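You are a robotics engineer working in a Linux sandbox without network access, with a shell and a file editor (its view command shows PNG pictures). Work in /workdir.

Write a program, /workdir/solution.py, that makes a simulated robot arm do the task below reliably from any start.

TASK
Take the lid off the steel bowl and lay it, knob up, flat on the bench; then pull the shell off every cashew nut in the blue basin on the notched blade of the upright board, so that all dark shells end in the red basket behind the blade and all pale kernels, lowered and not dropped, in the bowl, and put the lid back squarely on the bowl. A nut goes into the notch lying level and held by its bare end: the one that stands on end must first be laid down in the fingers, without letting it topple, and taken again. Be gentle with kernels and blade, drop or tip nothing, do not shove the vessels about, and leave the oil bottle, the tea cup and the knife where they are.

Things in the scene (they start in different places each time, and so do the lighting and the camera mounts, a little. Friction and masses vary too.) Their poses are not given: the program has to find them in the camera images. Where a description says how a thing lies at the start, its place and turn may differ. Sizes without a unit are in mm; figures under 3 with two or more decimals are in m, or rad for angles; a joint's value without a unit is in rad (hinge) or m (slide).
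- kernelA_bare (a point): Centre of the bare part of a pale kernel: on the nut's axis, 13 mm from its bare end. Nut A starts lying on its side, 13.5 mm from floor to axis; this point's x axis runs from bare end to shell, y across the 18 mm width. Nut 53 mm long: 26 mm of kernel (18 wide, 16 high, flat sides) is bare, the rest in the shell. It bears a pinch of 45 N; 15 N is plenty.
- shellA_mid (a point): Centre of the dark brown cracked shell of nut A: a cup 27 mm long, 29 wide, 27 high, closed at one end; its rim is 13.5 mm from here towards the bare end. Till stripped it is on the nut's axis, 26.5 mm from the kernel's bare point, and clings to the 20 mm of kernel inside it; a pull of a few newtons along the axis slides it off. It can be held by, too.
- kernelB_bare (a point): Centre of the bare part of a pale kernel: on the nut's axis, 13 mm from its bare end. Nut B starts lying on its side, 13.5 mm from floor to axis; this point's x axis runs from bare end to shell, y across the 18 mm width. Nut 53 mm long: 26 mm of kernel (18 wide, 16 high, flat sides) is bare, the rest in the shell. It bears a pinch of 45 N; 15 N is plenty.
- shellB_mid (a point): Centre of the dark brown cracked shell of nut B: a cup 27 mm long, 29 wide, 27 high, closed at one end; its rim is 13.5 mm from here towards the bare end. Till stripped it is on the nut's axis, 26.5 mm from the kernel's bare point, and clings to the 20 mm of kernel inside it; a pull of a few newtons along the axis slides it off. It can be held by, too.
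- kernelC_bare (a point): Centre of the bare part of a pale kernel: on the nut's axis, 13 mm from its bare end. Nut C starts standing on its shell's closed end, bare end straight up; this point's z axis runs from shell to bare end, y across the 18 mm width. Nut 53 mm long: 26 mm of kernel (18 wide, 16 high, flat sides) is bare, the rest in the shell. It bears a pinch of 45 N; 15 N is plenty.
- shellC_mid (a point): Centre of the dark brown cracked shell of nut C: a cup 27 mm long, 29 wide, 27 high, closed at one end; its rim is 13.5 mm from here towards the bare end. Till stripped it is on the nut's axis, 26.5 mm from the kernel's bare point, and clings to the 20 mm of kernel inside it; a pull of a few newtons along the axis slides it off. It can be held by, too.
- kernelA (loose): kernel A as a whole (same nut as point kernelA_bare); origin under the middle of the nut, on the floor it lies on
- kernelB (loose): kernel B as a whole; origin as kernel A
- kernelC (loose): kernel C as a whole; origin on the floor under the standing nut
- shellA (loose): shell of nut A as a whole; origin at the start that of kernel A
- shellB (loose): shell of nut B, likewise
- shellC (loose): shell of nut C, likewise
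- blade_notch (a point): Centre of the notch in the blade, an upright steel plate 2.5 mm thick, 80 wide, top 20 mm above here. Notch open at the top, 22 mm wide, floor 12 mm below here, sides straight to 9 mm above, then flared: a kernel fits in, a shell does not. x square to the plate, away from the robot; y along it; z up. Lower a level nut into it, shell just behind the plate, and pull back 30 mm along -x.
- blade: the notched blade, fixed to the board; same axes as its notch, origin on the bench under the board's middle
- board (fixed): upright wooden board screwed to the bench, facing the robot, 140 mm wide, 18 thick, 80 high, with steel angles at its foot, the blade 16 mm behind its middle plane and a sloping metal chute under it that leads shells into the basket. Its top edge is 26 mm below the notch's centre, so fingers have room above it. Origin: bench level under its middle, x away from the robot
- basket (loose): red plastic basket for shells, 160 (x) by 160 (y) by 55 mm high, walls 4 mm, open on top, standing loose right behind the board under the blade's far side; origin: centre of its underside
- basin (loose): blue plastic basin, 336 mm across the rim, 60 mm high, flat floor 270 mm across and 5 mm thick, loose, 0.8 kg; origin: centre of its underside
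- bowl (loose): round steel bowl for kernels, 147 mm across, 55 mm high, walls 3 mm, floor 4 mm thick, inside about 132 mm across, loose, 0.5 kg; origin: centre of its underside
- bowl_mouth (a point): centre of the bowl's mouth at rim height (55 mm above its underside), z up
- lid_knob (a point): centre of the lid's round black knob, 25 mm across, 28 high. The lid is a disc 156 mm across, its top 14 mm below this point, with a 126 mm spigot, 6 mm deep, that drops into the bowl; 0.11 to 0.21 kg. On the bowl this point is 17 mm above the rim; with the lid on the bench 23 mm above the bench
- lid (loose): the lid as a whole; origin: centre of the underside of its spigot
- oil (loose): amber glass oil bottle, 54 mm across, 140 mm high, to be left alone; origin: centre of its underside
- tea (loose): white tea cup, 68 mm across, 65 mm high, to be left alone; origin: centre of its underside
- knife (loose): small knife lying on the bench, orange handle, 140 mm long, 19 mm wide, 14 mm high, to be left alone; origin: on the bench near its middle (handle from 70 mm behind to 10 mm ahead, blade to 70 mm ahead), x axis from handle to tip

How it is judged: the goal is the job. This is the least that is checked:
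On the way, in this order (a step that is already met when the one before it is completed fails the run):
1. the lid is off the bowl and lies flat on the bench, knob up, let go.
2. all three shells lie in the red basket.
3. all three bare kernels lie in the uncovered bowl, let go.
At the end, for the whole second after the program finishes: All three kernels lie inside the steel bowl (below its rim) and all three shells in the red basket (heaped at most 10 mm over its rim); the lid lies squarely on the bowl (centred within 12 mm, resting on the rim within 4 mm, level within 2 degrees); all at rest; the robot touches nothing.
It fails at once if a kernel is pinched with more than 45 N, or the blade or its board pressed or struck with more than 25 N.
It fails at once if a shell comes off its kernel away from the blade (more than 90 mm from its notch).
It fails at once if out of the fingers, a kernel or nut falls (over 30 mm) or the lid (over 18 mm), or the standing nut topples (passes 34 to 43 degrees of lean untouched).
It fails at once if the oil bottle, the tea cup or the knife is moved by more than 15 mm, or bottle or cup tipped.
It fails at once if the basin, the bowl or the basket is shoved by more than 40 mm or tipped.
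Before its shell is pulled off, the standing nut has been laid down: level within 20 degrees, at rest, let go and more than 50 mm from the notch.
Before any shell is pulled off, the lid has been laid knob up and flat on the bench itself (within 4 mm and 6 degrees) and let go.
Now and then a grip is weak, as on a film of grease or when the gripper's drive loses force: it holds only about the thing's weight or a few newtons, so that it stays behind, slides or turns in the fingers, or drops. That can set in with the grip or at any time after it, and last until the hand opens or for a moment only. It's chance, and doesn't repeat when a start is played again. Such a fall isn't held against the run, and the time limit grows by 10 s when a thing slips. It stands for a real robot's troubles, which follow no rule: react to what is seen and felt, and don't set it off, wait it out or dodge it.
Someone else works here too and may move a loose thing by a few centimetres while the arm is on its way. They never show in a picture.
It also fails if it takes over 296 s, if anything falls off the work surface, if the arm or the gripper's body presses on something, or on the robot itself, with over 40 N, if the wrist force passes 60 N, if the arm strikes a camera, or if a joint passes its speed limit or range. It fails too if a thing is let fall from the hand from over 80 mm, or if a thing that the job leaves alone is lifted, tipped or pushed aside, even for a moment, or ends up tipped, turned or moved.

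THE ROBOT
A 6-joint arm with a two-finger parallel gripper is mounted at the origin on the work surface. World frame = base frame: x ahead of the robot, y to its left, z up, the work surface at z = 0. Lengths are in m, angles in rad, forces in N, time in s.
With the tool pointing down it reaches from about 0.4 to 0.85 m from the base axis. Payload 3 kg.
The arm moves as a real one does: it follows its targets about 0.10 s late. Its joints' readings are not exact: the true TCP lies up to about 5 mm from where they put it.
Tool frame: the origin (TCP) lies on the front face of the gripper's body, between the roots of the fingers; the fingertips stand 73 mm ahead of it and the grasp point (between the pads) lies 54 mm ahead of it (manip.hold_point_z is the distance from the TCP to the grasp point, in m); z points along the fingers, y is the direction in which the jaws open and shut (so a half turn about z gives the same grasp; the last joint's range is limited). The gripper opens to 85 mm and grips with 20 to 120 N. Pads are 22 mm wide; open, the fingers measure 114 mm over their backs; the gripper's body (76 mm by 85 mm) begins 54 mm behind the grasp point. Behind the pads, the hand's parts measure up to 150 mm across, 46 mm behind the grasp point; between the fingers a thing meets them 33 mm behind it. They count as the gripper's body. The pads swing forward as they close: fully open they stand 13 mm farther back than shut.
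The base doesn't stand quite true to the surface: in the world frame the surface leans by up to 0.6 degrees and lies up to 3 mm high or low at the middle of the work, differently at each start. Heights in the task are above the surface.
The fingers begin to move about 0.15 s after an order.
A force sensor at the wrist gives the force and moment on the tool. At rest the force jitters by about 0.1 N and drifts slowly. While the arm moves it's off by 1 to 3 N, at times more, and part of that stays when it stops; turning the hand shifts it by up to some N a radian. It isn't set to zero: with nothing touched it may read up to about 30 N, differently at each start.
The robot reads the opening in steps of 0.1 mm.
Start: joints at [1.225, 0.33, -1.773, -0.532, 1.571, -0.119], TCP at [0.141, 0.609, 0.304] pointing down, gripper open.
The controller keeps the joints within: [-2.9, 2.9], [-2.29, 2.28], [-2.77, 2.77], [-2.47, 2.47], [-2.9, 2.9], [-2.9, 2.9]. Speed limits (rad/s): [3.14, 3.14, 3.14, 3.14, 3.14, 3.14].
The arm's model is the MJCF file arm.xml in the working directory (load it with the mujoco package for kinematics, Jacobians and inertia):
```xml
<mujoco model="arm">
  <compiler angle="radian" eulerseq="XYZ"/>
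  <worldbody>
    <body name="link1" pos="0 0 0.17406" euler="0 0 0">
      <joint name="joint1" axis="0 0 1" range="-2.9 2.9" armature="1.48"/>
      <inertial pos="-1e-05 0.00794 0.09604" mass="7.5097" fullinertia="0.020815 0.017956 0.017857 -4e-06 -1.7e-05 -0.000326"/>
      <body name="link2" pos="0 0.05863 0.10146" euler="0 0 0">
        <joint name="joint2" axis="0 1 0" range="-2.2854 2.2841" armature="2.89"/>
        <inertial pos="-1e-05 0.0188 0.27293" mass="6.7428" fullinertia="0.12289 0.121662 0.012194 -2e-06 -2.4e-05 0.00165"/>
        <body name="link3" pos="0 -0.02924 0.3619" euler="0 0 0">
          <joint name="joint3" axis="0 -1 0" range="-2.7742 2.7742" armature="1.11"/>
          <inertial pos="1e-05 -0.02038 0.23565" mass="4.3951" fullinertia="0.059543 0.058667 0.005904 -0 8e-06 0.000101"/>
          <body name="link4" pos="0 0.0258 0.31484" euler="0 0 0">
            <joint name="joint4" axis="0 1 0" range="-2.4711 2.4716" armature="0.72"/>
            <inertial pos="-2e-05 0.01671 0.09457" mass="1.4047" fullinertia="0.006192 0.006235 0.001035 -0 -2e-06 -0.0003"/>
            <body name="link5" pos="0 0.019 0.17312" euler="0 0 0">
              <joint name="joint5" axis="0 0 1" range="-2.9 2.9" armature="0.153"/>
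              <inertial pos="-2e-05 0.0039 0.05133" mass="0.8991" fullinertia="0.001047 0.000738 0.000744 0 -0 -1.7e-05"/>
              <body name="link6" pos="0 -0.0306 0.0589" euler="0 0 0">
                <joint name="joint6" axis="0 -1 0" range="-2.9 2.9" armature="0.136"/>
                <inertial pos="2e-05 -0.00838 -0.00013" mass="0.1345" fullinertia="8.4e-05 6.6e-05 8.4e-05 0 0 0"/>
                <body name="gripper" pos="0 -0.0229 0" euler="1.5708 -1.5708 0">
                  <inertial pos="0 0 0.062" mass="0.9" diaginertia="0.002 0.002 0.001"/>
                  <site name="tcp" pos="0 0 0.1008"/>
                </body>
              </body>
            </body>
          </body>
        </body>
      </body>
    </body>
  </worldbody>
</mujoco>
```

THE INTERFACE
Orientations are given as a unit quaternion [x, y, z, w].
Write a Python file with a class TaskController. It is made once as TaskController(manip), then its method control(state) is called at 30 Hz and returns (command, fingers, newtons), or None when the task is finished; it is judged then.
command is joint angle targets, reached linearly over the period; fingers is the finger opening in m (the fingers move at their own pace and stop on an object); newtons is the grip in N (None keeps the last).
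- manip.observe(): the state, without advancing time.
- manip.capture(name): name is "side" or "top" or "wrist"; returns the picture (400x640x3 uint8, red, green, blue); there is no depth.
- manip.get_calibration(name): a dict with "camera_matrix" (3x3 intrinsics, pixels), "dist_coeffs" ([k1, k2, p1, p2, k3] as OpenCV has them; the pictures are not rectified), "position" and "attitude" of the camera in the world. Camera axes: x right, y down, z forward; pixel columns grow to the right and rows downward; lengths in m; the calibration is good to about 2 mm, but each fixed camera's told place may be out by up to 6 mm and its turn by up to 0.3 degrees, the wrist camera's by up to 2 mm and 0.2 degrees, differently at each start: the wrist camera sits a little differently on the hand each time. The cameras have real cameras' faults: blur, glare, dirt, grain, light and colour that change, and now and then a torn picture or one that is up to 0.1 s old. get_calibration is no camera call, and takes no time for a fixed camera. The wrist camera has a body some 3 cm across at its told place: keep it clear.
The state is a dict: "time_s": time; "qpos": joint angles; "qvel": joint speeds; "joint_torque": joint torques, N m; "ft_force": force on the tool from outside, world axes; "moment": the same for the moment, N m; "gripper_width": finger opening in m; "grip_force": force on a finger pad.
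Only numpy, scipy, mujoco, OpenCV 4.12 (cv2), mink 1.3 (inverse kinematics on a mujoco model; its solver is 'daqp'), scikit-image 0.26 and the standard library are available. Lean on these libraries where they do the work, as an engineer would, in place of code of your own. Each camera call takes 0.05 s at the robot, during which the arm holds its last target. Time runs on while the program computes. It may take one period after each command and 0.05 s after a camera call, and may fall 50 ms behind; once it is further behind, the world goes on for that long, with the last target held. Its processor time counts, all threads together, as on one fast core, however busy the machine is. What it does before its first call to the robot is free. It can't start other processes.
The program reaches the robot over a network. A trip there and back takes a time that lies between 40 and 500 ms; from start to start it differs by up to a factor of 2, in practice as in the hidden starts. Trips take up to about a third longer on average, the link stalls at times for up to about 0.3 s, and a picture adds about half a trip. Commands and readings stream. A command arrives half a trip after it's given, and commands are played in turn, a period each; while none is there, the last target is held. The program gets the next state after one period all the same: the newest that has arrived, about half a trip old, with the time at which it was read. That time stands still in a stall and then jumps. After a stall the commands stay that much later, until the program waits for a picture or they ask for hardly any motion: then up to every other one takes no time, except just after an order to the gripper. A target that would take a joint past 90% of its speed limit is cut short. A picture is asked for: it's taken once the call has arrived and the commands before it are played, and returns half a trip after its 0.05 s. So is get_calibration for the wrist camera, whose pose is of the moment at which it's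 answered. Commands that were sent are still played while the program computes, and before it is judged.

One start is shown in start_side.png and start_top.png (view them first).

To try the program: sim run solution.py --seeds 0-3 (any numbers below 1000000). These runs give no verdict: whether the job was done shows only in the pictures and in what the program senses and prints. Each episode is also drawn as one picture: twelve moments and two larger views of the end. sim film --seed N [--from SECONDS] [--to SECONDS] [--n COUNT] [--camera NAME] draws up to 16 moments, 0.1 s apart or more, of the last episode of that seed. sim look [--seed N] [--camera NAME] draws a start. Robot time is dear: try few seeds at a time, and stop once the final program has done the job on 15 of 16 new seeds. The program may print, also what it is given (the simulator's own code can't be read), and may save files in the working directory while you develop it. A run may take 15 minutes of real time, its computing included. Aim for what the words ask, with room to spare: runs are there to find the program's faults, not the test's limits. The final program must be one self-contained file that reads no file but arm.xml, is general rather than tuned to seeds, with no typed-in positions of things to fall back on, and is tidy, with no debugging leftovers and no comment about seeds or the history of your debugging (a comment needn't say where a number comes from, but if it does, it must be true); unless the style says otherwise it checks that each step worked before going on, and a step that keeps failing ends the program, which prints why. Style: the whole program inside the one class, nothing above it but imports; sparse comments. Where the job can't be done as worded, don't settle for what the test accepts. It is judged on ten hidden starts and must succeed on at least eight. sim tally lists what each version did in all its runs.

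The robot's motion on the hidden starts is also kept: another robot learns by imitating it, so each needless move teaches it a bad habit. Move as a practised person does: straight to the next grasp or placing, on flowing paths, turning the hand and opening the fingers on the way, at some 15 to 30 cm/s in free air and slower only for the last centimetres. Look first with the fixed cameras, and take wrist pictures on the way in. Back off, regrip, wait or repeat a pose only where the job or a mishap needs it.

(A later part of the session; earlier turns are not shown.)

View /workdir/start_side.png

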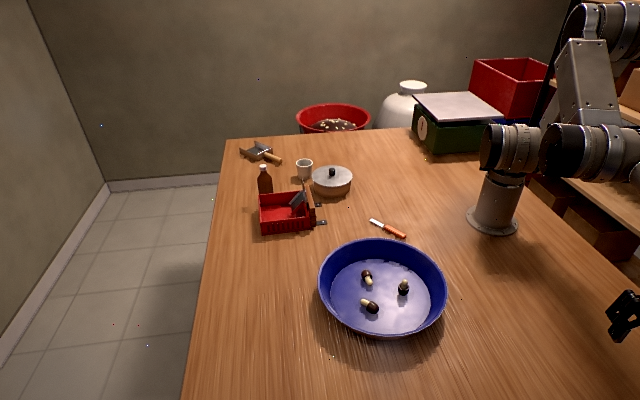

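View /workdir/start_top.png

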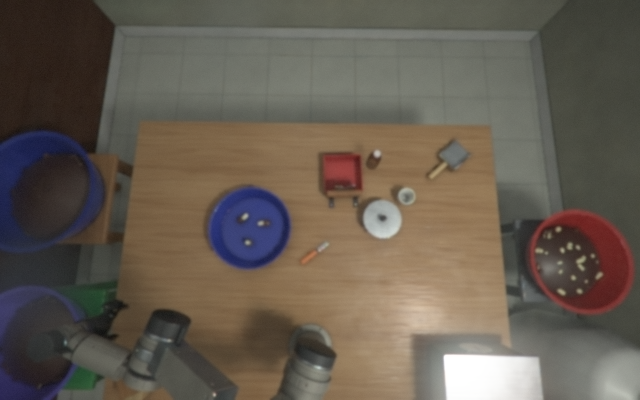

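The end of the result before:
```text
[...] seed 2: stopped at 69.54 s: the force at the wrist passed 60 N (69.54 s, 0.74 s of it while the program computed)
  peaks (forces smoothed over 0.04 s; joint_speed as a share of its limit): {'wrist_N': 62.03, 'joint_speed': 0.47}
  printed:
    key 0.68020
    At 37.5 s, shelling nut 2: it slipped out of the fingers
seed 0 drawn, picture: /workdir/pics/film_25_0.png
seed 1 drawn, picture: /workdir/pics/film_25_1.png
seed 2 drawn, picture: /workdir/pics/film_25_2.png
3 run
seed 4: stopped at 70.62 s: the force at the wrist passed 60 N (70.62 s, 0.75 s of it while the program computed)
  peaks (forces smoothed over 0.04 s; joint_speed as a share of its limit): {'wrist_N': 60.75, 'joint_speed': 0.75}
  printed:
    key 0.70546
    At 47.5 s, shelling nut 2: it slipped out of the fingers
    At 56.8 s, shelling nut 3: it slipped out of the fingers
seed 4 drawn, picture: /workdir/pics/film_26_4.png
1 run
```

```bash
cd /workdir; sim film --seed 2 --from 36 --to 69.5 --n 16 --camera wrist; sim film --seed 4 --from 55 --to 70.6 --n 16 --camera wrist; python - <<'E'
import sys; sys.path.insert(0,'dev')
from show import *
L,c=load(ks[0]); sheet([v[1] for v in L['views'][-4:]],4,'d/v2.png'); sheet(tiles(ks[0],None,29,99),4)
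for f in L['fits'][-3:]: print(f['n'],f['r'])
E
```

View /workdir/d/v2.png

```text
picture: /workdir/pics/part_2_2.png
picture: /workdir/pics/part_3_4.png
find_piece None
find_piece ('standing', array([ 0.75, -0.01,  0.03,  4.04,  1.57,  0.  ]))
find_piece ('standing', array([ 0.75, -0.01,  0.03,  5.42,  1.57,  0.  ]))
```

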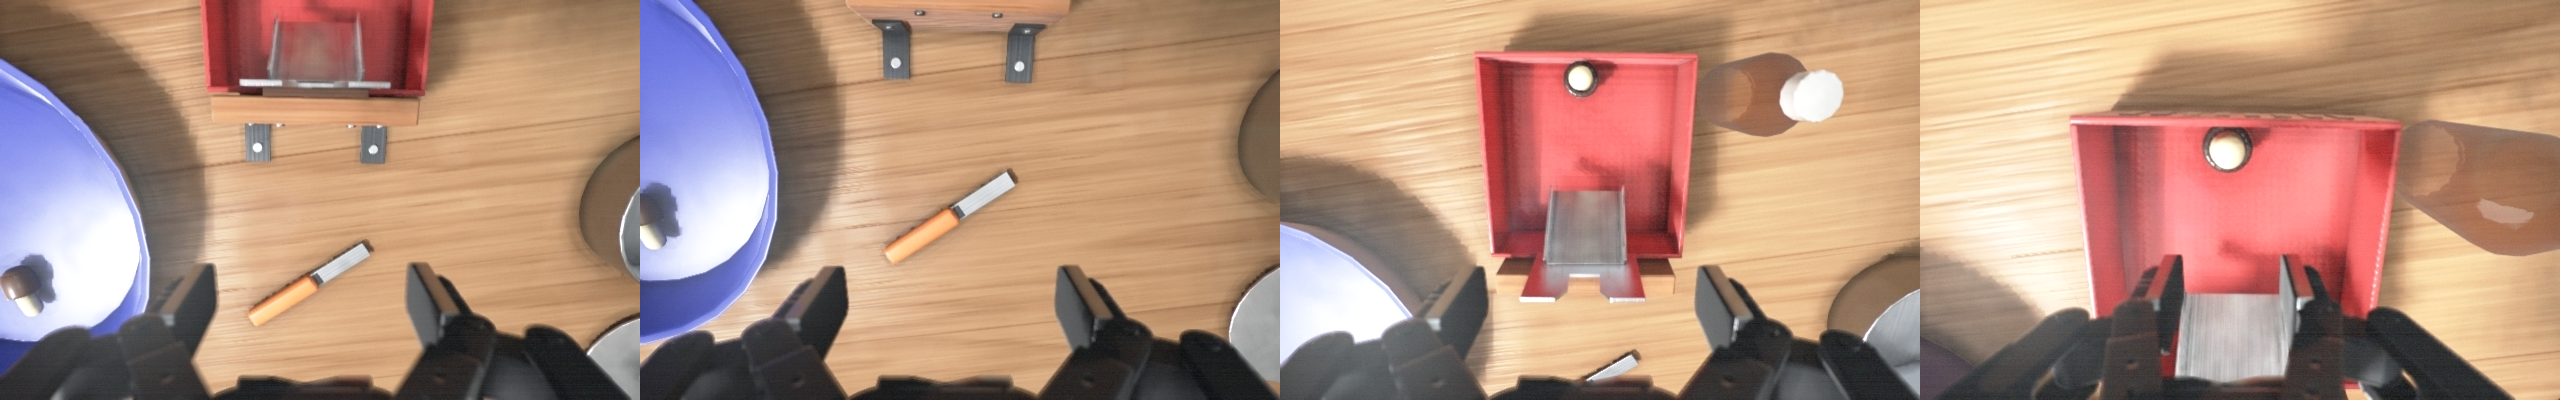

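View /workdir/pics/part_2_2.png

View /workdir/pics/part_3_4.png

View /workdir/pics/film_25_2.png

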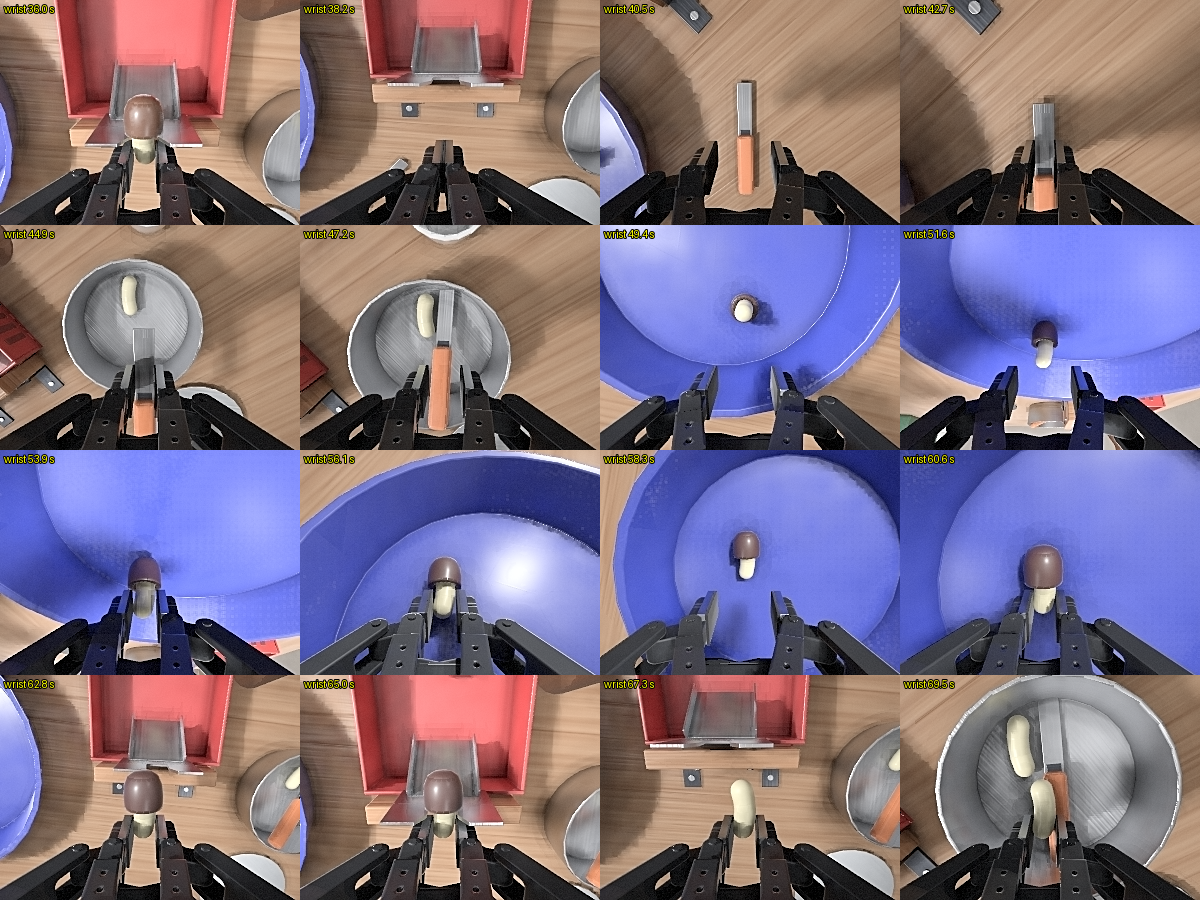

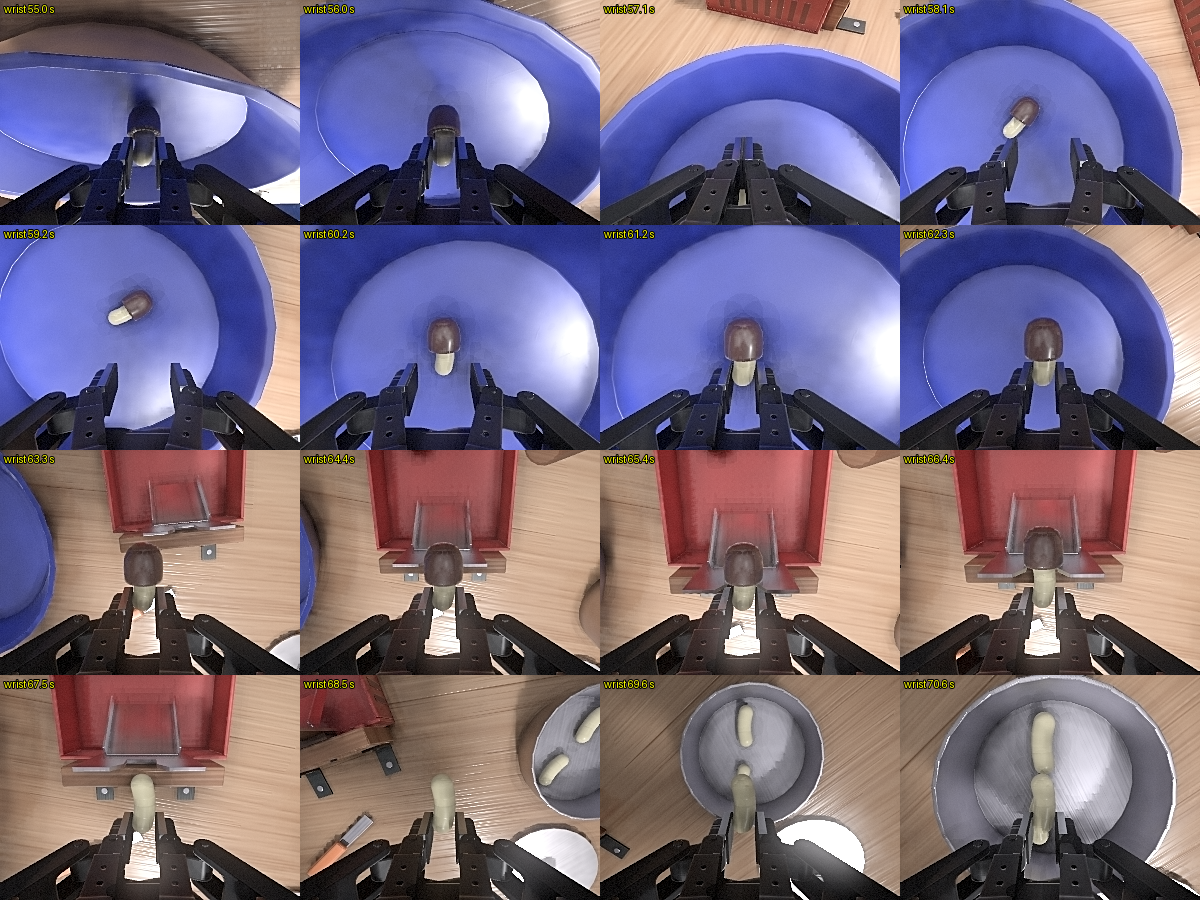

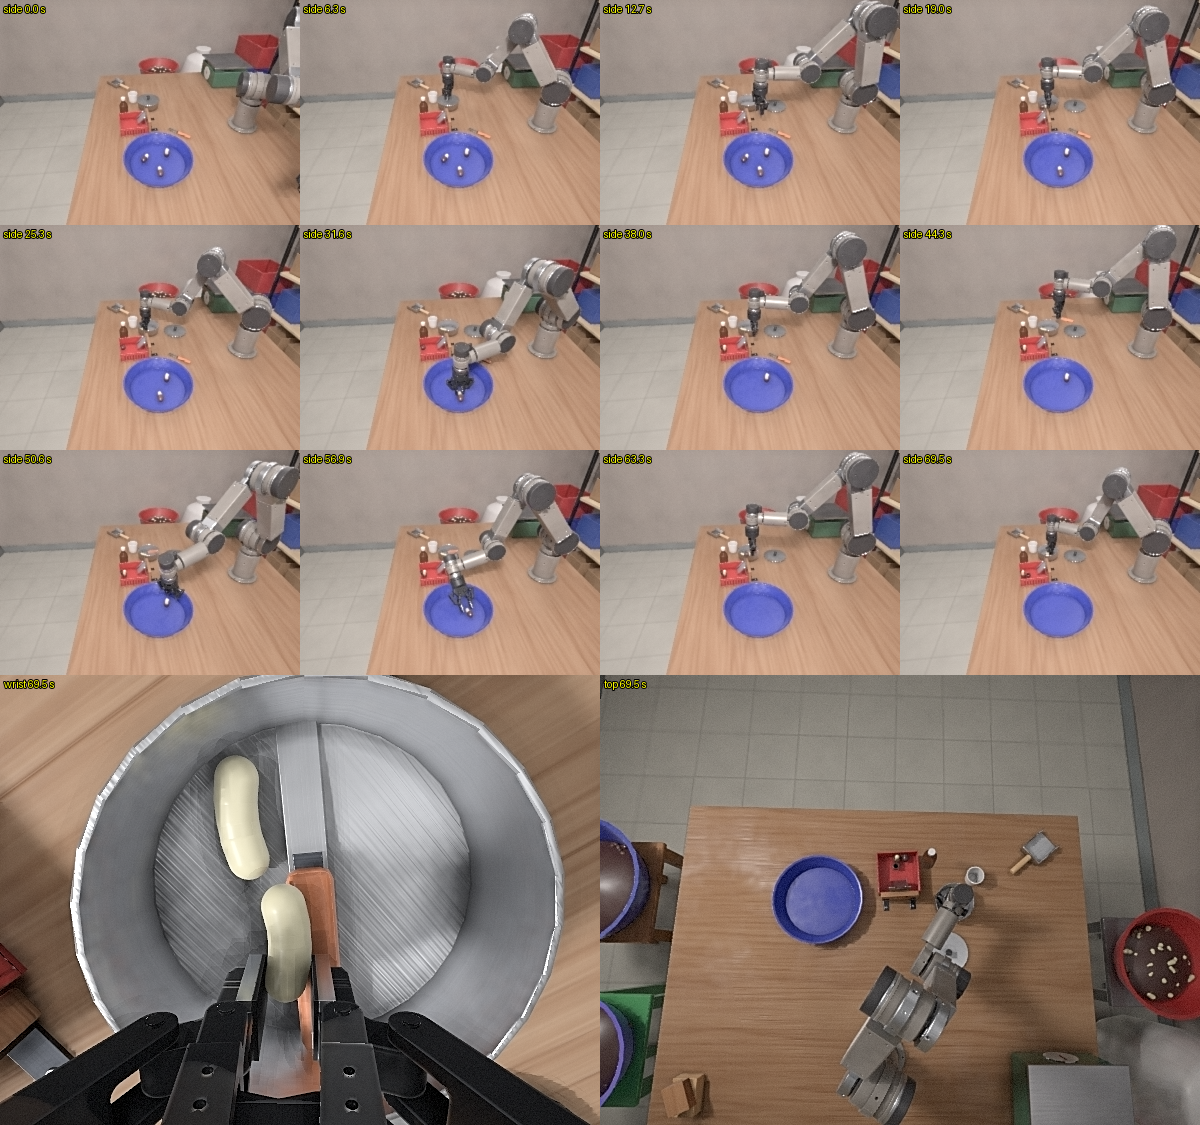

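```bash
cd /workdir; cat > dev/e3.py <<'E'
from ed import *
sub('h',"((0.018, 0.008), (-0.006, -0.014), (-0.028, 0.007))","((0.02, 0.008), (-0.005, -0.014), (-0.029, 0.007))")
between('f',"    def survey(","    def free_spot(",'''    def work_area(self, view, z):
        """The bench in front of the arm at height z: a grid, its colour against the wood's, and what is in reach."""
        grid, uv = self.plan_view(view, np.array([0.55, 0, z]), 160, 0.004)
        reach = (abs(np.linalg.norm(grid[..., :2], axis=2) - 0.6) < 0.3) & (grid[..., 0] > 0.2)
        tone = self.sample(view["tone"], uv)
        return grid, tone - np.median(tone[reach], 0), reach

    @staticmethod
    def roundest(grid, layer, allowed, radius):
        r = np.hypot(*np.mgrid[-50:51, -50:51]) * 0.004
        inside, around = r < radius, (r > radius) & (r < radius + 0.02)
        score = cv2.filter2D(layer, -1, inside / inside.sum() - around / around.sum()) * allowed
        return np.r_[grid.reshape(-1, 3)[score.argmax()], 0, 0, 0]

    def find_basket(self, view):
        """The basket's pose and how much of its far half is dark, counted in shells."""
        grid, tone, reach = self.work_area(view, self.RIM_Z)
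        labels, _ = ndimage.label((tone[..., 0] > 0.25) & reach)
        red = labels == 1 + np.argmax(np.bincount(labels.ravel(), minlength=2)[1:])
        centre, size, angle = cv2.minAreaRect(grid[red][:, :2].astype(np.float32))
        if not 0.12 < min(size) <= max(size) < 0.2:
            return None
        basket = np.r_[centre, 0, self.wrap(np.radians(angle), np.pi / 2), 0, 0]
        x, y, _ = np.moveaxis((grid - basket[:3]) @ self.turn(basket), 2, 0)
        redness = tone[..., 0][(abs(x - 0.028) < 0.04) & (abs(y) < 0.062)]
        return basket, np.sum(redness < 0.6 * np.percentile(redness, 70)) * 0.004 ** 2 / 0.0006

    def survey(self, view):
        """Rough places of basin, basket, board, lid and bottle from the top camera."""
        grid, tone, reach = self.work_area(view, self.RIM_Z)
        blue = tone[..., 1] - tone[..., 0]
        basin = self.roundest(grid, blue, reach, 0.168)
        reach &= np.linalg.norm(grid - basin[:3], axis=2) > 0.2
        lid, match = self.fit(view, "lid", self.roundest(grid, blue * reach, reach, 0.078), (0.005, 0.005, 0, 0, 0, 0), (2, 2))
        basket, _ = self.find_basket(view) or (None, 0)
        if basket is None or match < 0.45:
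            return None
        basin[2] = self.BASIN_FLOOR
        board = np.r_[self.place((-0.075, 0, self.NOTCH_Z), basket), basket[3:]]
        grid, tone, reach = self.work_area(view, 0.14)
        for thing, radius in ((basin, 0.19), (lid, 0.1), (basket, 0.09), (board, 0.09)):
            reach &= np.linalg.norm(grid[..., :2] - thing[:2], axis=2) > radius
        return basin, basket, board, lid, self.roundest(grid, tone[..., 2], reach, 0.013)

''')
sub('t',"self.basin, self.basket, self.board, self.lid = found","self.basin, self.basket, self.board, self.lid, self.bottle = found")
between('f',"    def pieces(","    def find_piece(",'''    def coloured_right(self, view, name, pose):
        """Tells a nut or kernel from an empty shell, a glint or the knife, whose orange handle is in line with it."""
        def probe(key, points):
            return self.sample(view[key], self.project(view, self.place(points, pose))[None])[0]

        end = [(x, y, 0) for x in (-0.021, -0.018) for y in (-0.003, 0, 0.003)]
        red, blue, _ = probe("tone", end).mean(0)
        if red > 0.2 or blue > 0.0 - 0.04 * (name == "kernel" and probe("rgb", end).mean() < 235):
            return False
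        if name != "kernel":
            shell = [(0.01, y, 0) for y in (-0.012, -0.009, 0.009, 0.012)]
            return probe("pale", end).mean() > np.median(probe("pale", shell)) + 0.1
        tone = probe("tone", [(x, y, 0) for x in (-0.07, -0.055, 0.05, 0.065) for y in (0, -0.025, 0.025)])
        orange = (tone[:, 0] - tone[:, 1]).reshape(4, 3)
        return not np.any((orange[:, 0] > orange[:, 1:].max(1) + 0.2).reshape(2, 2).all(1))

    def pieces(self, view, point, names, radius, count):
        """Yields the nuts or kernels seen round a point as (name, pose), the likeliest first."""
        matches = self.scan(view, self.guesses(point, names), radius, 0.002, 0.05, count)
        for name, pose, score in sorted(matches, key=lambda m: self.apart(m[1], point) - 0.2 * m[2]):
            if score > 0.45:
                pose, match = self.refine(view, name, pose)
                least = 0.65 if name == "kernel" else 0.45 if self.apart(pose, point) < 0.015 else 0.52
                if match > least and self.coloured_right(view, name, pose):
                    yield name, pose

''')
sub('m',"        points += [ring(thing,","        points += [ring(self.bottle, r, z) for r, z in ((0.033, 0.06), (0.033, 0.1), (0.02, 0.14))]\n        points += [ring(thing,")
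sub('m',"to the vessels, the board and the given things","to the vessels, the board, the bottle and the given nuts")
sub('m',"wherever the blade is near","wherever the blade or the bottle is near")
sub('m',"        close = np.flatnonzero((x > -0.11) & (abs(y) < 0.15) & (line[:, 2] < 0.16))\n","""        by_bottle = np.linalg.norm(line[:, :2] - self.bottle[:2], axis=1) < 0.11
        safe = 0.19 if by_bottle.any() else 0.16
        close = np.flatnonzero(((x > -0.11) & (abs(y) < 0.15) | by_bottle) & (line[:, 2] < safe))
""")
sub('m',"np.r_[line[i, :2], 0.16, line[i, 3:]]","np.r_[line[i, :2], safe, line[i, 3:]]")
sub('t',"""            yield from self.pick_standing(pose)
            return (yield from self.lay_down(np.pi / 2 - self.STAND_TILT))
""","""            if (yield from self.pick_standing(pose)):
                return (yield from self.lay_down(np.pi / 2 - self.STAND_TILT))
            return (yield from self.lay_down(0.0, "standing"))
""")
between('t','        names = ("kernel",) if stripped else',"        front = ",'''        at_blade = self.apart(self.pose, self.board) < 0.07 and self.pose[2] < self.board[2] + 0.03
        names = ("kernel",) if stripped else ("lying", "standing") + ("kernel",) * int(at_blade)
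        here = self.basket if at_blade and not stripped else np.r_[self.pose[:2], 0]
''')
sub('t',"for place in [here] + sorted(places, key=lambda p: self.apart(p, here)):","places = sorted((p for p in places if self.apart(p, here) > 0.03), key=lambda p: self.apart(p, here))\n        for place in [here] + places:")
sub('t',"""        if stripped and self.apart(here, self.bowl) < 0.09:
            return True
""","")
sub('t',"""                inside = self.pieces(self.view, self.bowl, names, 0.06, 3)
                if sum(self.apart(pose, self.bowl) < 0.06 for _, pose in inside) > slot:
                    return True
""","""                if len(self.find_kernels(self.view)) > slot:
                    return True
""")
sub('f',"    def find_lid(",'''    def find_kernels(self, view):
        matches = self.scan(view, self.guesses(self.bowl, ["kernel"]), 0.05, 0.002, 0.04, 4, gap=0.015)
        kernels = []
        for _, pose, score in matches:
            pose, match = self.fit(view, "kernel", pose, (0.005, 0.005, 0, 0.2, 0, 0), (4, 2, 2))
            axis = [self.place([(x, 0, 0) for x in (-0.018, -0.003, 0.012)], p) for p in [pose] + kernels]
            alone = all(np.linalg.norm(axis[0][:, None] - other, axis=2).min() > 0.011 for other in axis[1:])
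            if score > 0.35 and match > 0.5 and alone:
                kernels.append(pose)
        return kernels

    def find_lid(''')
sub('v',"size, count=1):","size, count=1, gap=0.03):")
sub('v',"axis=2) < 0.03] = -9","axis=2) < gap] = -9")
between('t',"        self.opening = opening\n        self.failed_grasps.append","        yield from self.grip(0.028",'''        self.opening = opening
        self.failed_grasps.append(grasp)
        yield from self.reach_in(lined_up, grasp, self.BRISK if straight else self.FAST)
''')
between('t',"    def standing_grasp(","    def lay_down(",'''    def reach_in(self, lined_up, grasp, speed):
        """Goes in along the fingers, and feels its way where shells or other things may lie beside the nut."""
        back = np.r_[-self.hand_axes(grasp)[:, 2], 0, 0]
        if self.apart(grasp, self.basin) < 0.105:
            legs = (grasp + 0.02 * back, self.BRISK * 0.8), (grasp, self.NEAR * 0.8)
        else:
            legs = (grasp + 0.03 * back, self.NEAR), (grasp, self.CREEP * 2)
        if (yield from self.glide((lined_up, speed), *legs, guard=6, blend=0.4)):
            raise self.Mishap("the fingers met something on the way in")

    def standing_grasp(self, pose):
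        """A leaning grasp on two flat sides, across the kernel's width if possible; else an upright one."""
        leaning, upright = [], []
        for eighth in range(8):
            turn = self.wrap(pose[3] + eighth * np.pi / 4 - self.outward(pose))
            grasp = np.r_[pose[:2], pose[2] + 0.012, self.outward(pose) + turn, 0]
            upright.append((3 * (eighth % 2) + abs(turn), grasp))
            if eighth % 2 == 0 and self.apart(pose, self.basin) < 0.11:
                leaning.append((eighth % 4 + abs(turn), grasp - (0, 0, 0, 0, self.STAND_TILT)))
        for options, opening, margin in ((leaning, self.OPEN, 0.008), (leaning, self.OPEN, 0.001),
                                         (upright, 0.034, 0.001), (upright, 0.03, -0.005)):
            for _, grasp in sorted(options, key=lambda option: option[0]):
                start = grasp - np.r_[0.045 * self.hand_axes(grasp)[:, 2], 0, 0]
                if (min(self.clearance(p, opening, self.nuts) for p in (grasp, start)) > margin
                        and self.reachable(grasp) and self.reachable(start)):
                    return grasp, start, opening
        raise RuntimeError("the standing nut is out of reach")

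    def pick_standing(self, pose):
        """True if the nut is held by a leaning hand, which can lay it down."""
        grasp, start, self.opening = self.standing_grasp(pose)
        yield from self.glide((start, self.FAST))
        found = yield from self.see(self.find_piece, pose, ("standing",))
        if found is None:
            raise self.Mishap("the standing nut is out of sight")
        way_in = start - grasp
        grasp[:2] = found[1][:2]
        yield from self.reach_in(grasp + 0.7 * way_in, grasp, self.NEAR)
        yield from self.grip(0.0175)
        self.offset = np.array([0.012, 0, 0] if grasp[4] else [0, 0, -0.012])
        return bool(grasp[4])

''')
sub('t','''def lay_down(self, pitch, drag=False):
        """Lays the held nut level in the basin, to be taken again. With drag it may be hanging from the fingers."""''','''def lay_down(self, pitch, name="lying", drag=False):
        """Puts the held nut down in the basin, to be taken again. With drag it may be hanging from the fingers."""''')
sub('t','floor + self.RISE["lying"] - self.offset[2]','floor + self.RISE[name] - self.offset[2]')
sub('t','''floor + self.RISE["lying"],
                            yaw + np.pi * (ahead < 0), 0, 0]''','''floor + self.RISE[name],
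                            yaw + np.pi * (ahead < 0), np.pi / 2 * (name == "standing"), 0]''')
sub('t','self.piece = ("lying", nut)','self.piece = (name, nut)')
sub('t',"0.012, 0.08 - self.apart(nut, self.basin) + 0.012]","0.012, 0.092 - self.apart(nut, self.basin)]")
sub('t',"self.route(self.above(down + 0.04 * sweep, 0.065), 0.11) + [(down + 0.04 * sweep, self.BRISK)]","self.route(self.above(down + 0.04 * sweep, 0.065), 0.12) + [(down + 0.04 * sweep, self.BRISK)]")
sub('m',"safe = 0.19 if by_bottle.any() else 0.16","safe = 0.19 if by_bottle.any() or self.held_width else 0.16")
s=open('dev/p1_task.py').read(); i=s.index("    def deposit(")
open('dev/p1_task.py','w').write(s[:i]+'''    def free_slot(self, kernels, frame):
        """A place in the bowl beside the kernels that lie there, and whether the fingers have room at it."""
        axes = [self.place([(x, 0, 0) for x in (-0.018, -0.008, 0.002, 0.012)], pose) for pose in kernels]
        points = ((np.vstack(axes + [np.ones((1, 3))]) - self.bowl[:3]) @ frame)[:, :2]

        def room(centre, half):
            return np.linalg.norm(np.maximum(abs(points - centre) - half, 0), axis=1).min() - 0.009

        rooms = [(room(slot, (0.011, 0.025)), room(np.add(slot, (0.017, 0)), (0.023, 0.009))) for slot in self.SLOTS]
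        best = np.argmax([min(fingers, kernel + 0.004, 0) for fingers, kernel in rooms])
        return self.SLOTS[best], rooms[best][0] > 0

    def deposit(self, count):
        yaw = self.outward(self.bowl)
        frame = self.turn(np.r_[0, 0, 0, yaw, 0, 0])
        hover = np.r_[self.bowl[:3] + frame @ (self.SLOTS[count][0] - 0.012, self.SLOTS[count][1], 0.055), yaw, 0]
        if self.apart(self.pose, self.board) < 0.08 and self.pose[2] > 0.08:
            yield from self.glide((self.at_board(-0.078, -0.035, 0.02), self.BRISK), (hover, self.FAST))
        else:
            yield from self.glide(*self.route(hover, 0.1))
        yield from self.count_shells(count + 1)
        for _ in range(4):
            yield from self.look(settle=0)
            beside = self.without(self.view, "kernel", self.held_pose(self.view, self.offset))
            bowl = self.find_bowl(beside)
            if bowl is not None:
                break
        else:
            raise RuntimeError("the bowl is not in sight")
        self.bowl = bowl
        kernels = self.find_kernels(beside)
        (ahead, left), roomy = self.free_slot(kernels, frame)
        held = self.find_held(self.view, "kernel")
        level = held is not None and abs(held[4]) < 0.2
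        reach = (held[:3] - self.view["tip"]) @ self.view["axes"][:, 0] if level else self.offset[0]
        down = np.r_[bowl[:3] + frame @ (ahead + self.BARE_GRIP - reach, left, self.VESSEL_FLOOR - self.RIM_Z + 0.002), yaw, 0]
        feel = 0.042 if not level else 0.006 if roomy and len(kernels) >= count else 0.021
        yield from self.glide((self.above(down, 0.07), self.BRISK), (self.above(down, feel + 0.014), self.BRISK),
                              (self.above(down, feel), self.NEAR * 0.8), (down, self.CREEP * 1.7), guard=2.5, blend=0.4)
        yield from self.release(0.025)
        return True

    def count_shells(self, wanted):
        self.basket, shells = (yield from self.see(self.find_basket, camera="top", settle=0.05)) or (self.basket, 0)
        print("shells", wanted, round(shells, 2))

''')
s=open('dev/p1_task.py').read().replace("def shell_nut(self, slot)","def shell_nut(self, count)")
import re
a=s.index("    def free_slot("); s=re.sub(r'\bslot\b','count',s[:a])+s[a:]
open('dev/p1_task.py','w').write(s)
sub('dev/dbg.py',"        if r is None:\n","""        if np.linalg.norm(st['ft_force']-s.L['log'][0][13:16])>35 and not s.L.get('hit'):
            s.L['hit']=1; print('HARD CONTACT',st['time_s'],s.L['ev'][-3:])
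        if r is None:
""")
E
python dev/e3.py; cat > dev/t13.py <<'E'
from show import *
dr=[]
for i,D in enumerate(Ds):
    c=ctl(i); v=c.make_view('top',D['top'][0],None,0); r=c.survey(v); print(i,((r[4][:3]-r[1][:3])@c.turn(r[1]))[:2]*1000,c.find_basket(v)[1])
for k in ks:
    L,c=load(k); o=[];kk=[]
    for f in L['fits']:
        w=L['views'][f['i']]
        if f['n']=='find_piece' and f['r']:
            v=c.make_view(*w[:4]); n,p=f['r']; t=c.sample(v['tone'],c.project(v,c.place([(-.02,0,0)],p))[None])[0,0]; o.append('%s%d(%.2f %.2f)d%.0f'%(n[0],c.coloured_right(v,n,p),t[0],t[1],1000*c.apart(p,f['a'][0])))
        if f['n']=='find_bowl' and f['r'] is not None and w[3]<.02:
            v=c.make_view(*w[:4]); c.bowl=f['r'];c.basin=f['basin'];c.lid=f['lid'];c.levels=f['levels'];c.basket=np.ones(6)
            v=c.without(v,'kernel',c.held_pose(v,(.02,0,.007))); t=time.time(); K=c.find_kernels(v); yaw=c.outward(c.bowl)
            kk.append((len(K),c.free_slot(K,c.turn(np.r_[0,0,0,yaw,0,0])),[int(c.coloured_right(v,'kernel',p)) for p in K],'d%.0f'%(1000*c.apart(f['r'],f['bowl']))))
    print(k,*o); print('    ',kk)
E
python dev/t13.py
```

```text
0 [  41.01 -111.44] 1.6533333333333335
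1 [  33.53 -128.23] 0.0
2 [  36.82 -118.41] 0.0
3 [  47.51 -118.79] 0.0
4 [  39.71 -127.37] 0.0
5 [  34. -128.] 0.0
6 [  30. -120.] 0.0
7 [  50.58 -129.2 ] 0.0
0.68586 l1(0.00 0.00)d8 l1(0.00 0.00)d2 l1(0.00 0.00)d1 s1(0.00 -0.00)d59 s1(0.00 -0.00)d2
     []
0.69155 l1(-0.03 -0.16)d4 l1(-0.02 -0.17)d86 l1(-0.03 -0.18)d0 l1(-0.02 -0.16)d1 k1(-0.02 -0.18)d132 k1(-0.04 -0.15)d1 l1(-0.02 -0.11)d4 s1(-0.04 -0.16)d2 s1(-0.04 -0.09)d2 l1(-0.02 -0.11)d3 l1(-0.02 -0.10)d4
     [(0, ((0.02, 0.008), np.True_), [], 'd1'), (1, ((-0.005, -0.014), np.True_), [1], 'd0'), (1, ((-0.005, -0.014), np.True_), [1], 'd0')]
0.68020 l1(0.02 -0.14)d9 l1(0.00 -0.09)d8 s1(0.01 -0.12)d6
     [(0, ((0.02, 0.008), np.True_), [], 'd1'), (0, ((0.02, 0.008), np.True_), [], 'd0')]
0.65791 l1(0.01 -0.10)d5 l1(0.02 -0.13)d1 s1(0.02 -0.11)d1 s1(0.02 -0.12)d2 l1(0.01 -0.09)d1
     [(0, ((0.02, 0.008), np.True_), [], 'd1'), (1, ((-0.005, -0.014), np.True_), [0], 'd1'), (0, ((0.02, 0.008), np.True_), [], 'd1')]
0.70546 l1(-0.02 -0.11)d5 l1(-0.02 -0.11)d3 l1(-0.01 -0.09)d5 l1(-0.01 -0.11)d6 s1(-0.02 -0.12)d3 s1(-0.04 -0.16)d2 l1(-0.02 -0.12)d2
     [(0, ((0.02, 0.008), np.True_), [], 'd1'), (0, ((0.02, 0.008), np.True_), [], 'd0'), (0, ((0.02, 0.008), np.True_), [], 'd0')]
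0.66847 l1(0.04 -0.18)d4 l1(0.03 -0.18)d3 s1(0.01 -0.08)d5 s1(0.03 -0.15)d2 l1(0.03 -0.15)d2
     [(0, ((0.02, 0.008), np.True_), [], 'd1'), (0, ((0.02, 0.008), np.True_), [], 'd0'), (0, ((0.02, 0.008), np.True_), [], 'd0')]
0.69127 l1(0.00 -0.00)d3 l1(0.00 -0.00)d5 s1(-0.01 -0.11)d3 s1(-0.02 -0.06)d2 l1(-0.01 -0.06)d1
     [(0, ((0.02, 0.008), np.True_), [], 'd1'), (0, ((0.02, 0.008), np.True_), [], 'd0'), (0, ((0.02, 0.008), np.True_), [], 'd1')]
0.66370 l1(-0.02 -0.01)d7 l1(-0.08 -0.07)d6 s1(-0.04 -0.03)d3 s1(-0.09 -0.06)d1 l1(-0.05 -0.04)d2
     [(0, ((0.02, 0.008), np.True_), [], 'd1'), (0, ((0.02, 0.008), np.True_), [], 'd0'), (0, ((0.02, 0.008), np.True_), [], 'd0')]
```

```bash
cd /workdir; cat > dev/t14.py <<'E'
from show import *
dr=[]
for k in ks[1:]:
    L,c=load(k)
    for f in [f for f in L['fits'] if f['n']=='find_bowl' and L['views'][f['i']][3]<.02][1:]:
            w=L['views'][f['i']];v=c.make_view(*w[:4]); c.bowl=f['r'];c.basin=f['basin'];c.lid=f['lid'];c.levels=f['levels'];c.basket=np.ones(6)
            v=c.without(v,'kernel',c.held_pose(v,(.02,0,.007)))
            M=c.scan(v,c.guesses(c.bowl,['kernel']),.05,.002,.04,4,gap=.015); F=[c.fit(v,'kernel',p,(0.005,0.005,0,0.2,0,0),(4,2,2)) for _,p,_ in M]
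            print(k,[(round(m[2],2),round(g[1],2)) for m,g in zip(M,F)],len(c.find_kernels(v)))
            dr.append(draw(c,v,[('bowl',c.bowl)]+[('kernel',g[0]) for g in F[:2]]))
sheet(dr,5)
E
python dev/t14.py
```

View /workdir/d/v.png

```text
0.69155 [(0.7, 0.59), (0.37, 0.37), (0.3, 0.31), (0.22, 0.18)] 1
0.69155 [(0.73, 0.53), (0.66, 0.44), (0.34, 0.32), (0.33, 0.35)] 1
0.68020 [(0.73, 0.41), (0.37, 0.4), (0.35, 0.36), (0.2, 0.14)] 0
0.65791 [(0.82, 0.45), (0.51, 0.51), (0.49, 0.41), (0.37, 0.26)] 1
0.65791 [(0.85, 0.36), (0.78, 0.4), (0.51, 0.43), (0.46, 0.37)] 0
0.70546 [(0.74, 0.44), (0.35, 0.23), (0.34, 0.35), (0.33, 0.35)] 0
0.70546 [(0.81, 0.5), (0.69, 0.42), (0.43, 0.26), (0.41, 0.25)] 0
0.66847 [(0.76, 0.41), (0.43, 0.36), (0.39, 0.35), (0.33, 0.41)] 0
0.66847 [(0.81, 0.34), (0.75, 0.41), (0.42, 0.3), (0.42, 0.28)] 0
0.69127 [(0.6, 0.42), (0.3, 0.44), (0.27, 0.42), (0.22, 0.22)] 0
0.69127 [(0.67, 0.42), (0.61, 0.43), (0.36, 0.2), (0.33, 0.38)] 0
0.66370 [(0.8, 0.39), (0.51, 0.39), (0.43, 0.46), (0.28, 0.19)] 0
0.66370 [(0.88, 0.46), (0.82, 0.42), (0.55, 0.35), (0.45, 0.39)] 0
```

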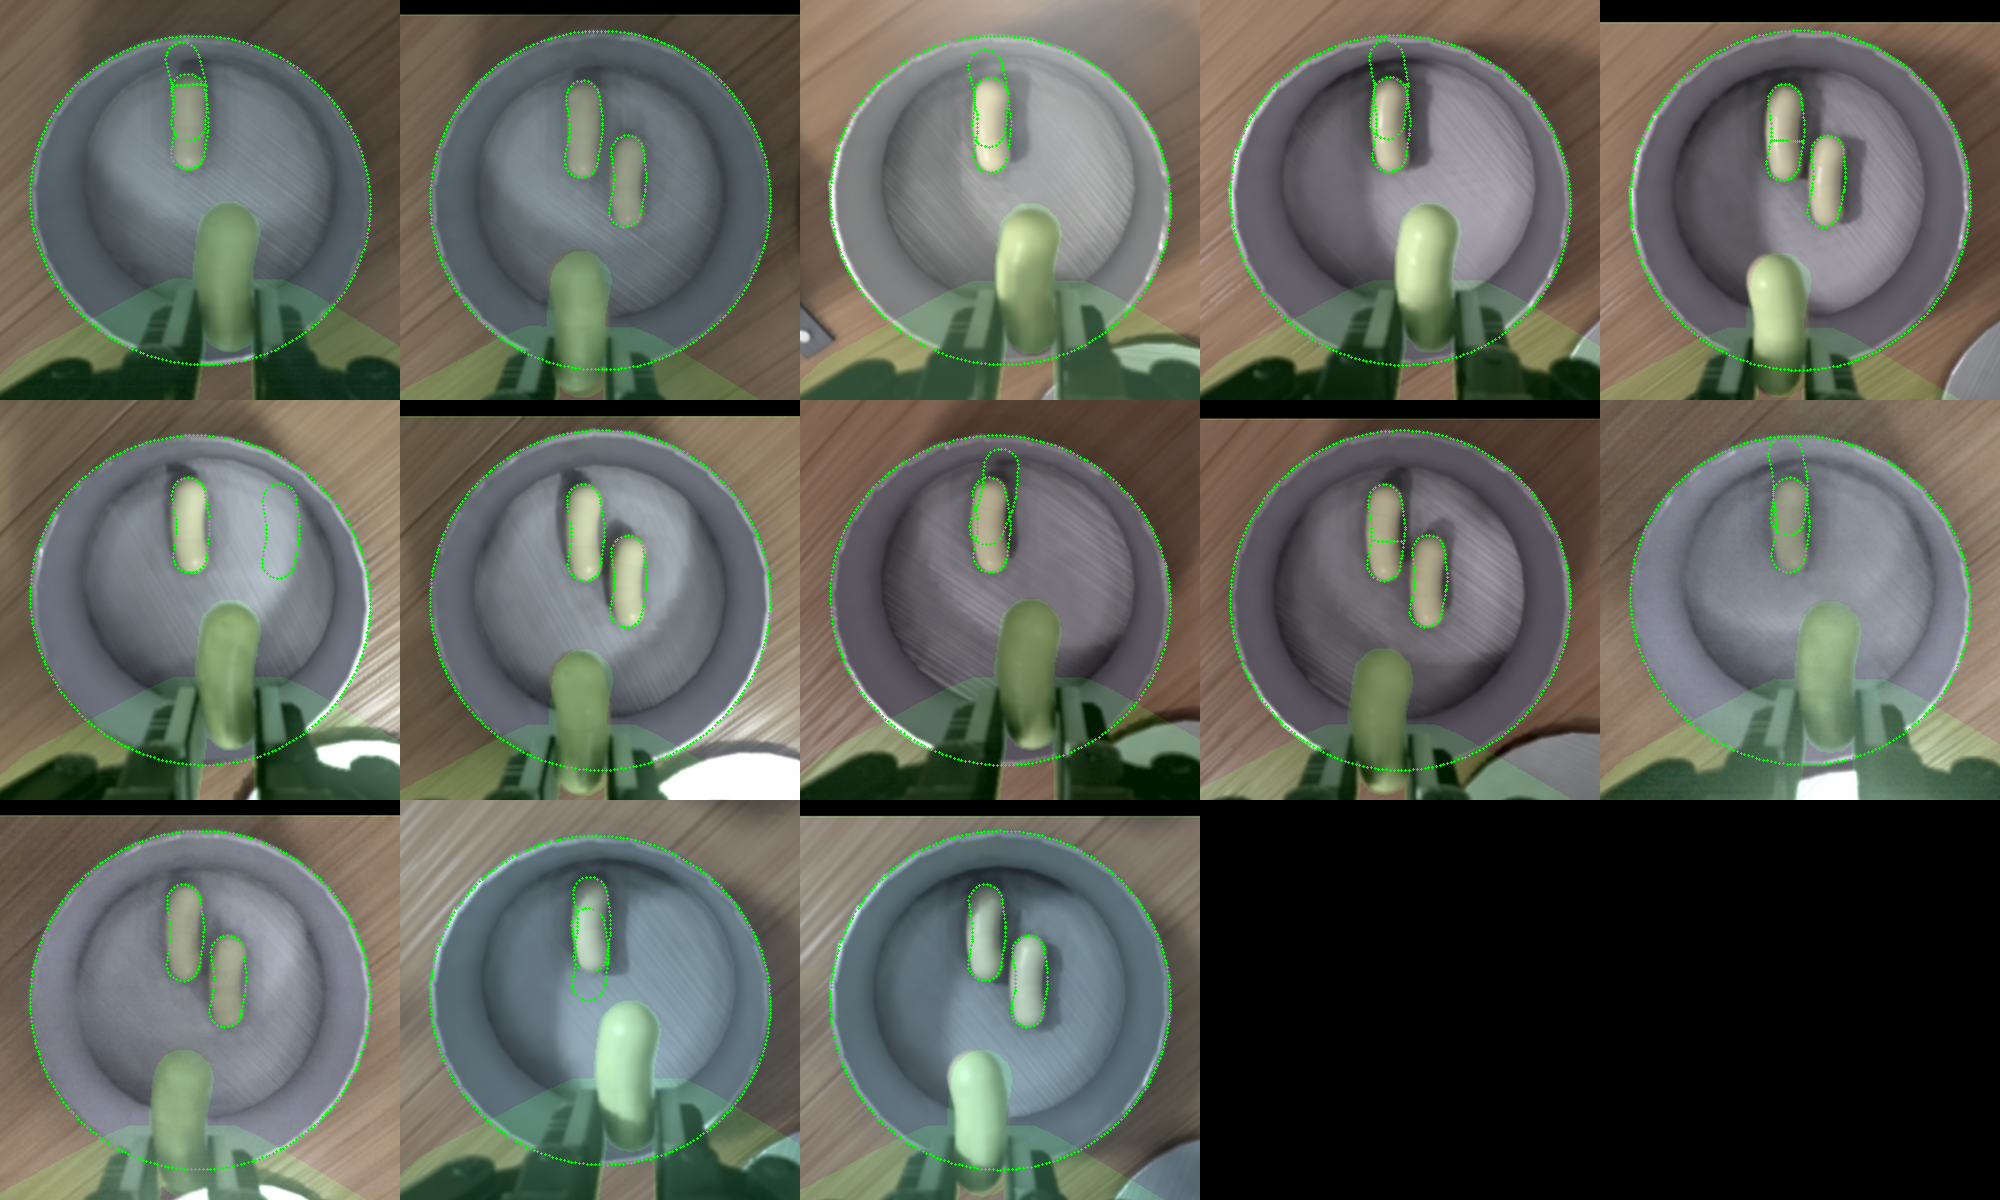

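```bash
cd /workdir; cat > dev/e4.py <<'E'
from ed import *
sub('f','''            pose, match = self.fit(view, "kernel", pose, (0.005, 0.005, 0, 0.2, 0, 0), (4, 2, 2))
''','''            if score < 0.45:
                break
            pose, match = self.refine(view, "kernel", pose)
''')
sub('f',"if score > 0.35 and match > 0.5 and alone:","if match > 0.56 and alone:")
sub('f',"if match < 0.3:","if match < 0.25:")
sub('f','blue > 0.0 - 0.04 * (name == "kernel" and probe("rgb", end).mean() < 235)','blue > (0.02 if name == "kernel" else 0.1)')
E
python dev/e4.py; python dev/t13.py | tail -16 | grep -v "^0"; python - <<'E'
import sys; sys.path.insert(0,'dev')
from show import *
a=np.linspace(0,2*np.pi,90,endpoint=False); disc=lambda r,z=0:np.c_[r*np.cos(a),r*np.sin(a),0*a+z]/1000
for k in ks[1:2]+ks[3:]:
    L,c=load(k); f=[f for f in L['fits'] if f['n']=='find_held_lid'][-1]; g=[f for f in L['fits'] if f['n']=='find_bowl' and L['views'][f['i']][3]<.02][-1]
    v=c.without(c.make_view(*L['views'][f['i']][:4]),'lid',f['r'][0]); u=c.make_view(*L['views'][g['i']][:4]); c.bowl=f['bowl']; o=[]
    l0=[f for f in L['fits'] if f['n']=='find_lid'][0]['r']
    for sh in ([73.3],[74],[70.7,73.7],[71,74.3]):
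        c.shapes['bowl']=[(disc(r),i,True) for i,r in enumerate(sh)]
        r=[c.fit(w,'bowl',c.bowl+[.002,.001,0,0,0,0],(.005,.005,0,0,0,0),(4,2,2)) for w in (u,v)]; o+=[(r[0][0]-l0)[:2]*1000,(r[1][0]-l0)[:2]*1000,'%.2f %.2f |'%(r[0][1],r[1][1])]
    print(*o)
E
```

```text
     []
     [(0, ((0.02, 0.008), np.True_), [], 'd1'), (1, ((-0.005, -0.014), np.True_), [1], 'd0'), (2, ((-0.029, 0.007), np.True_), [1, 1], 'd0')]
     [(0, ((0.02, 0.008), np.True_), [], 'd1'), (1, ((-0.005, -0.014), np.True_), [1], 'd0')]
     [(0, ((0.02, 0.008), np.True_), [], 'd1'), (1, ((-0.005, -0.014), np.True_), [1], 'd1'), (2, ((-0.029, 0.007), np.True_), [1, 1], 'd1')]
     [(0, ((0.02, 0.008), np.True_), [], 'd1'), (1, ((-0.005, -0.014), np.True_), [1], 'd0'), (2, ((-0.029, 0.007), np.True_), [1, 1], 'd0')]
     [(0, ((0.02, 0.008), np.True_), [], 'd1'), (1, ((-0.005, -0.014), np.True_), [1], 'd0'), (2, ((-0.029, 0.007), np.True_), [1, 1], 'd0')]
     [(0, ((0.02, 0.008), np.True_), [], 'd1'), (1, ((-0.005, -0.014), np.True_), [1], 'd0'), (2, ((-0.029, 0.007), np.True_), [1, 1], 'd1')]
     [(0, ((0.02, 0.008), np.True_), [], 'd1'), (1, ((-0.005, -0.014), np.True_), [1], 'd0'), (2, ((-0.029, 0.007), np.True_), [1, 1], 'd0')]
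[-0.16  0.2 ] [-1.21 -0.65] 0.78 0.88 | [-0.55  0.97] [-1.98 -0.87] 0.52 0.85 | [-0.21  0.55] [ 0.99 -1.05] 0.52 0.41 | [0.12 1.48] [ 0.73 -1.36] 0.39 0.42 |
[-0.28 -0.18] [0.1  1.55] 0.65 0.81 | [-1.19  0.2 ] [-0.7   1.68] 0.52 0.81 | [-0.05 -0.17] [0.53 1.1 ] 0.56 0.55 | [1.28 0.14] [-0.12  1.35] 0.37 0.44 |
[-0.02  0.42] [-0.28  1.27] 0.73 0.64 | [-0.32  1.26] [-0.71  1.93] 0.51 0.57 | [1.83 1.32] [0.75 1.89] 0.35 0.49 | [0.66 1.59] [0.48 2.37] 0.38 0.46 |
[-0.01  0.41] [-0.26  1.1 ] 0.79 0.86 | [-0.6   0.93] [-0.86  1.66] 0.55 0.81 | [-0.02  0.61] [0.17 1.48] 0.53 0.56 | [0.34 1.12] [0.25 2.18] 0.39 0.48 |
[-0.03  0.79] [-0.19  0.7 ] 0.83 0.71 | [-0.59  1.3 ] [-0.26  1.48] 0.56 0.64 | [-0.38  0.64] [0.44 1.09] 0.49 0.47 | [-0.28  1.63] [0.53 1.75] 0.36 0.47 |
[0.16 0.73] [0.24 1.65] 0.74 0.87 | [-0.48  1.37] [-0.4   2.17] 0.55 0.86 | [0.44 0.81] [0.43 1.52] 0.55 0.51 | [0.44 0.88] [-0.15  2.13] 0.46 0.47 |
```

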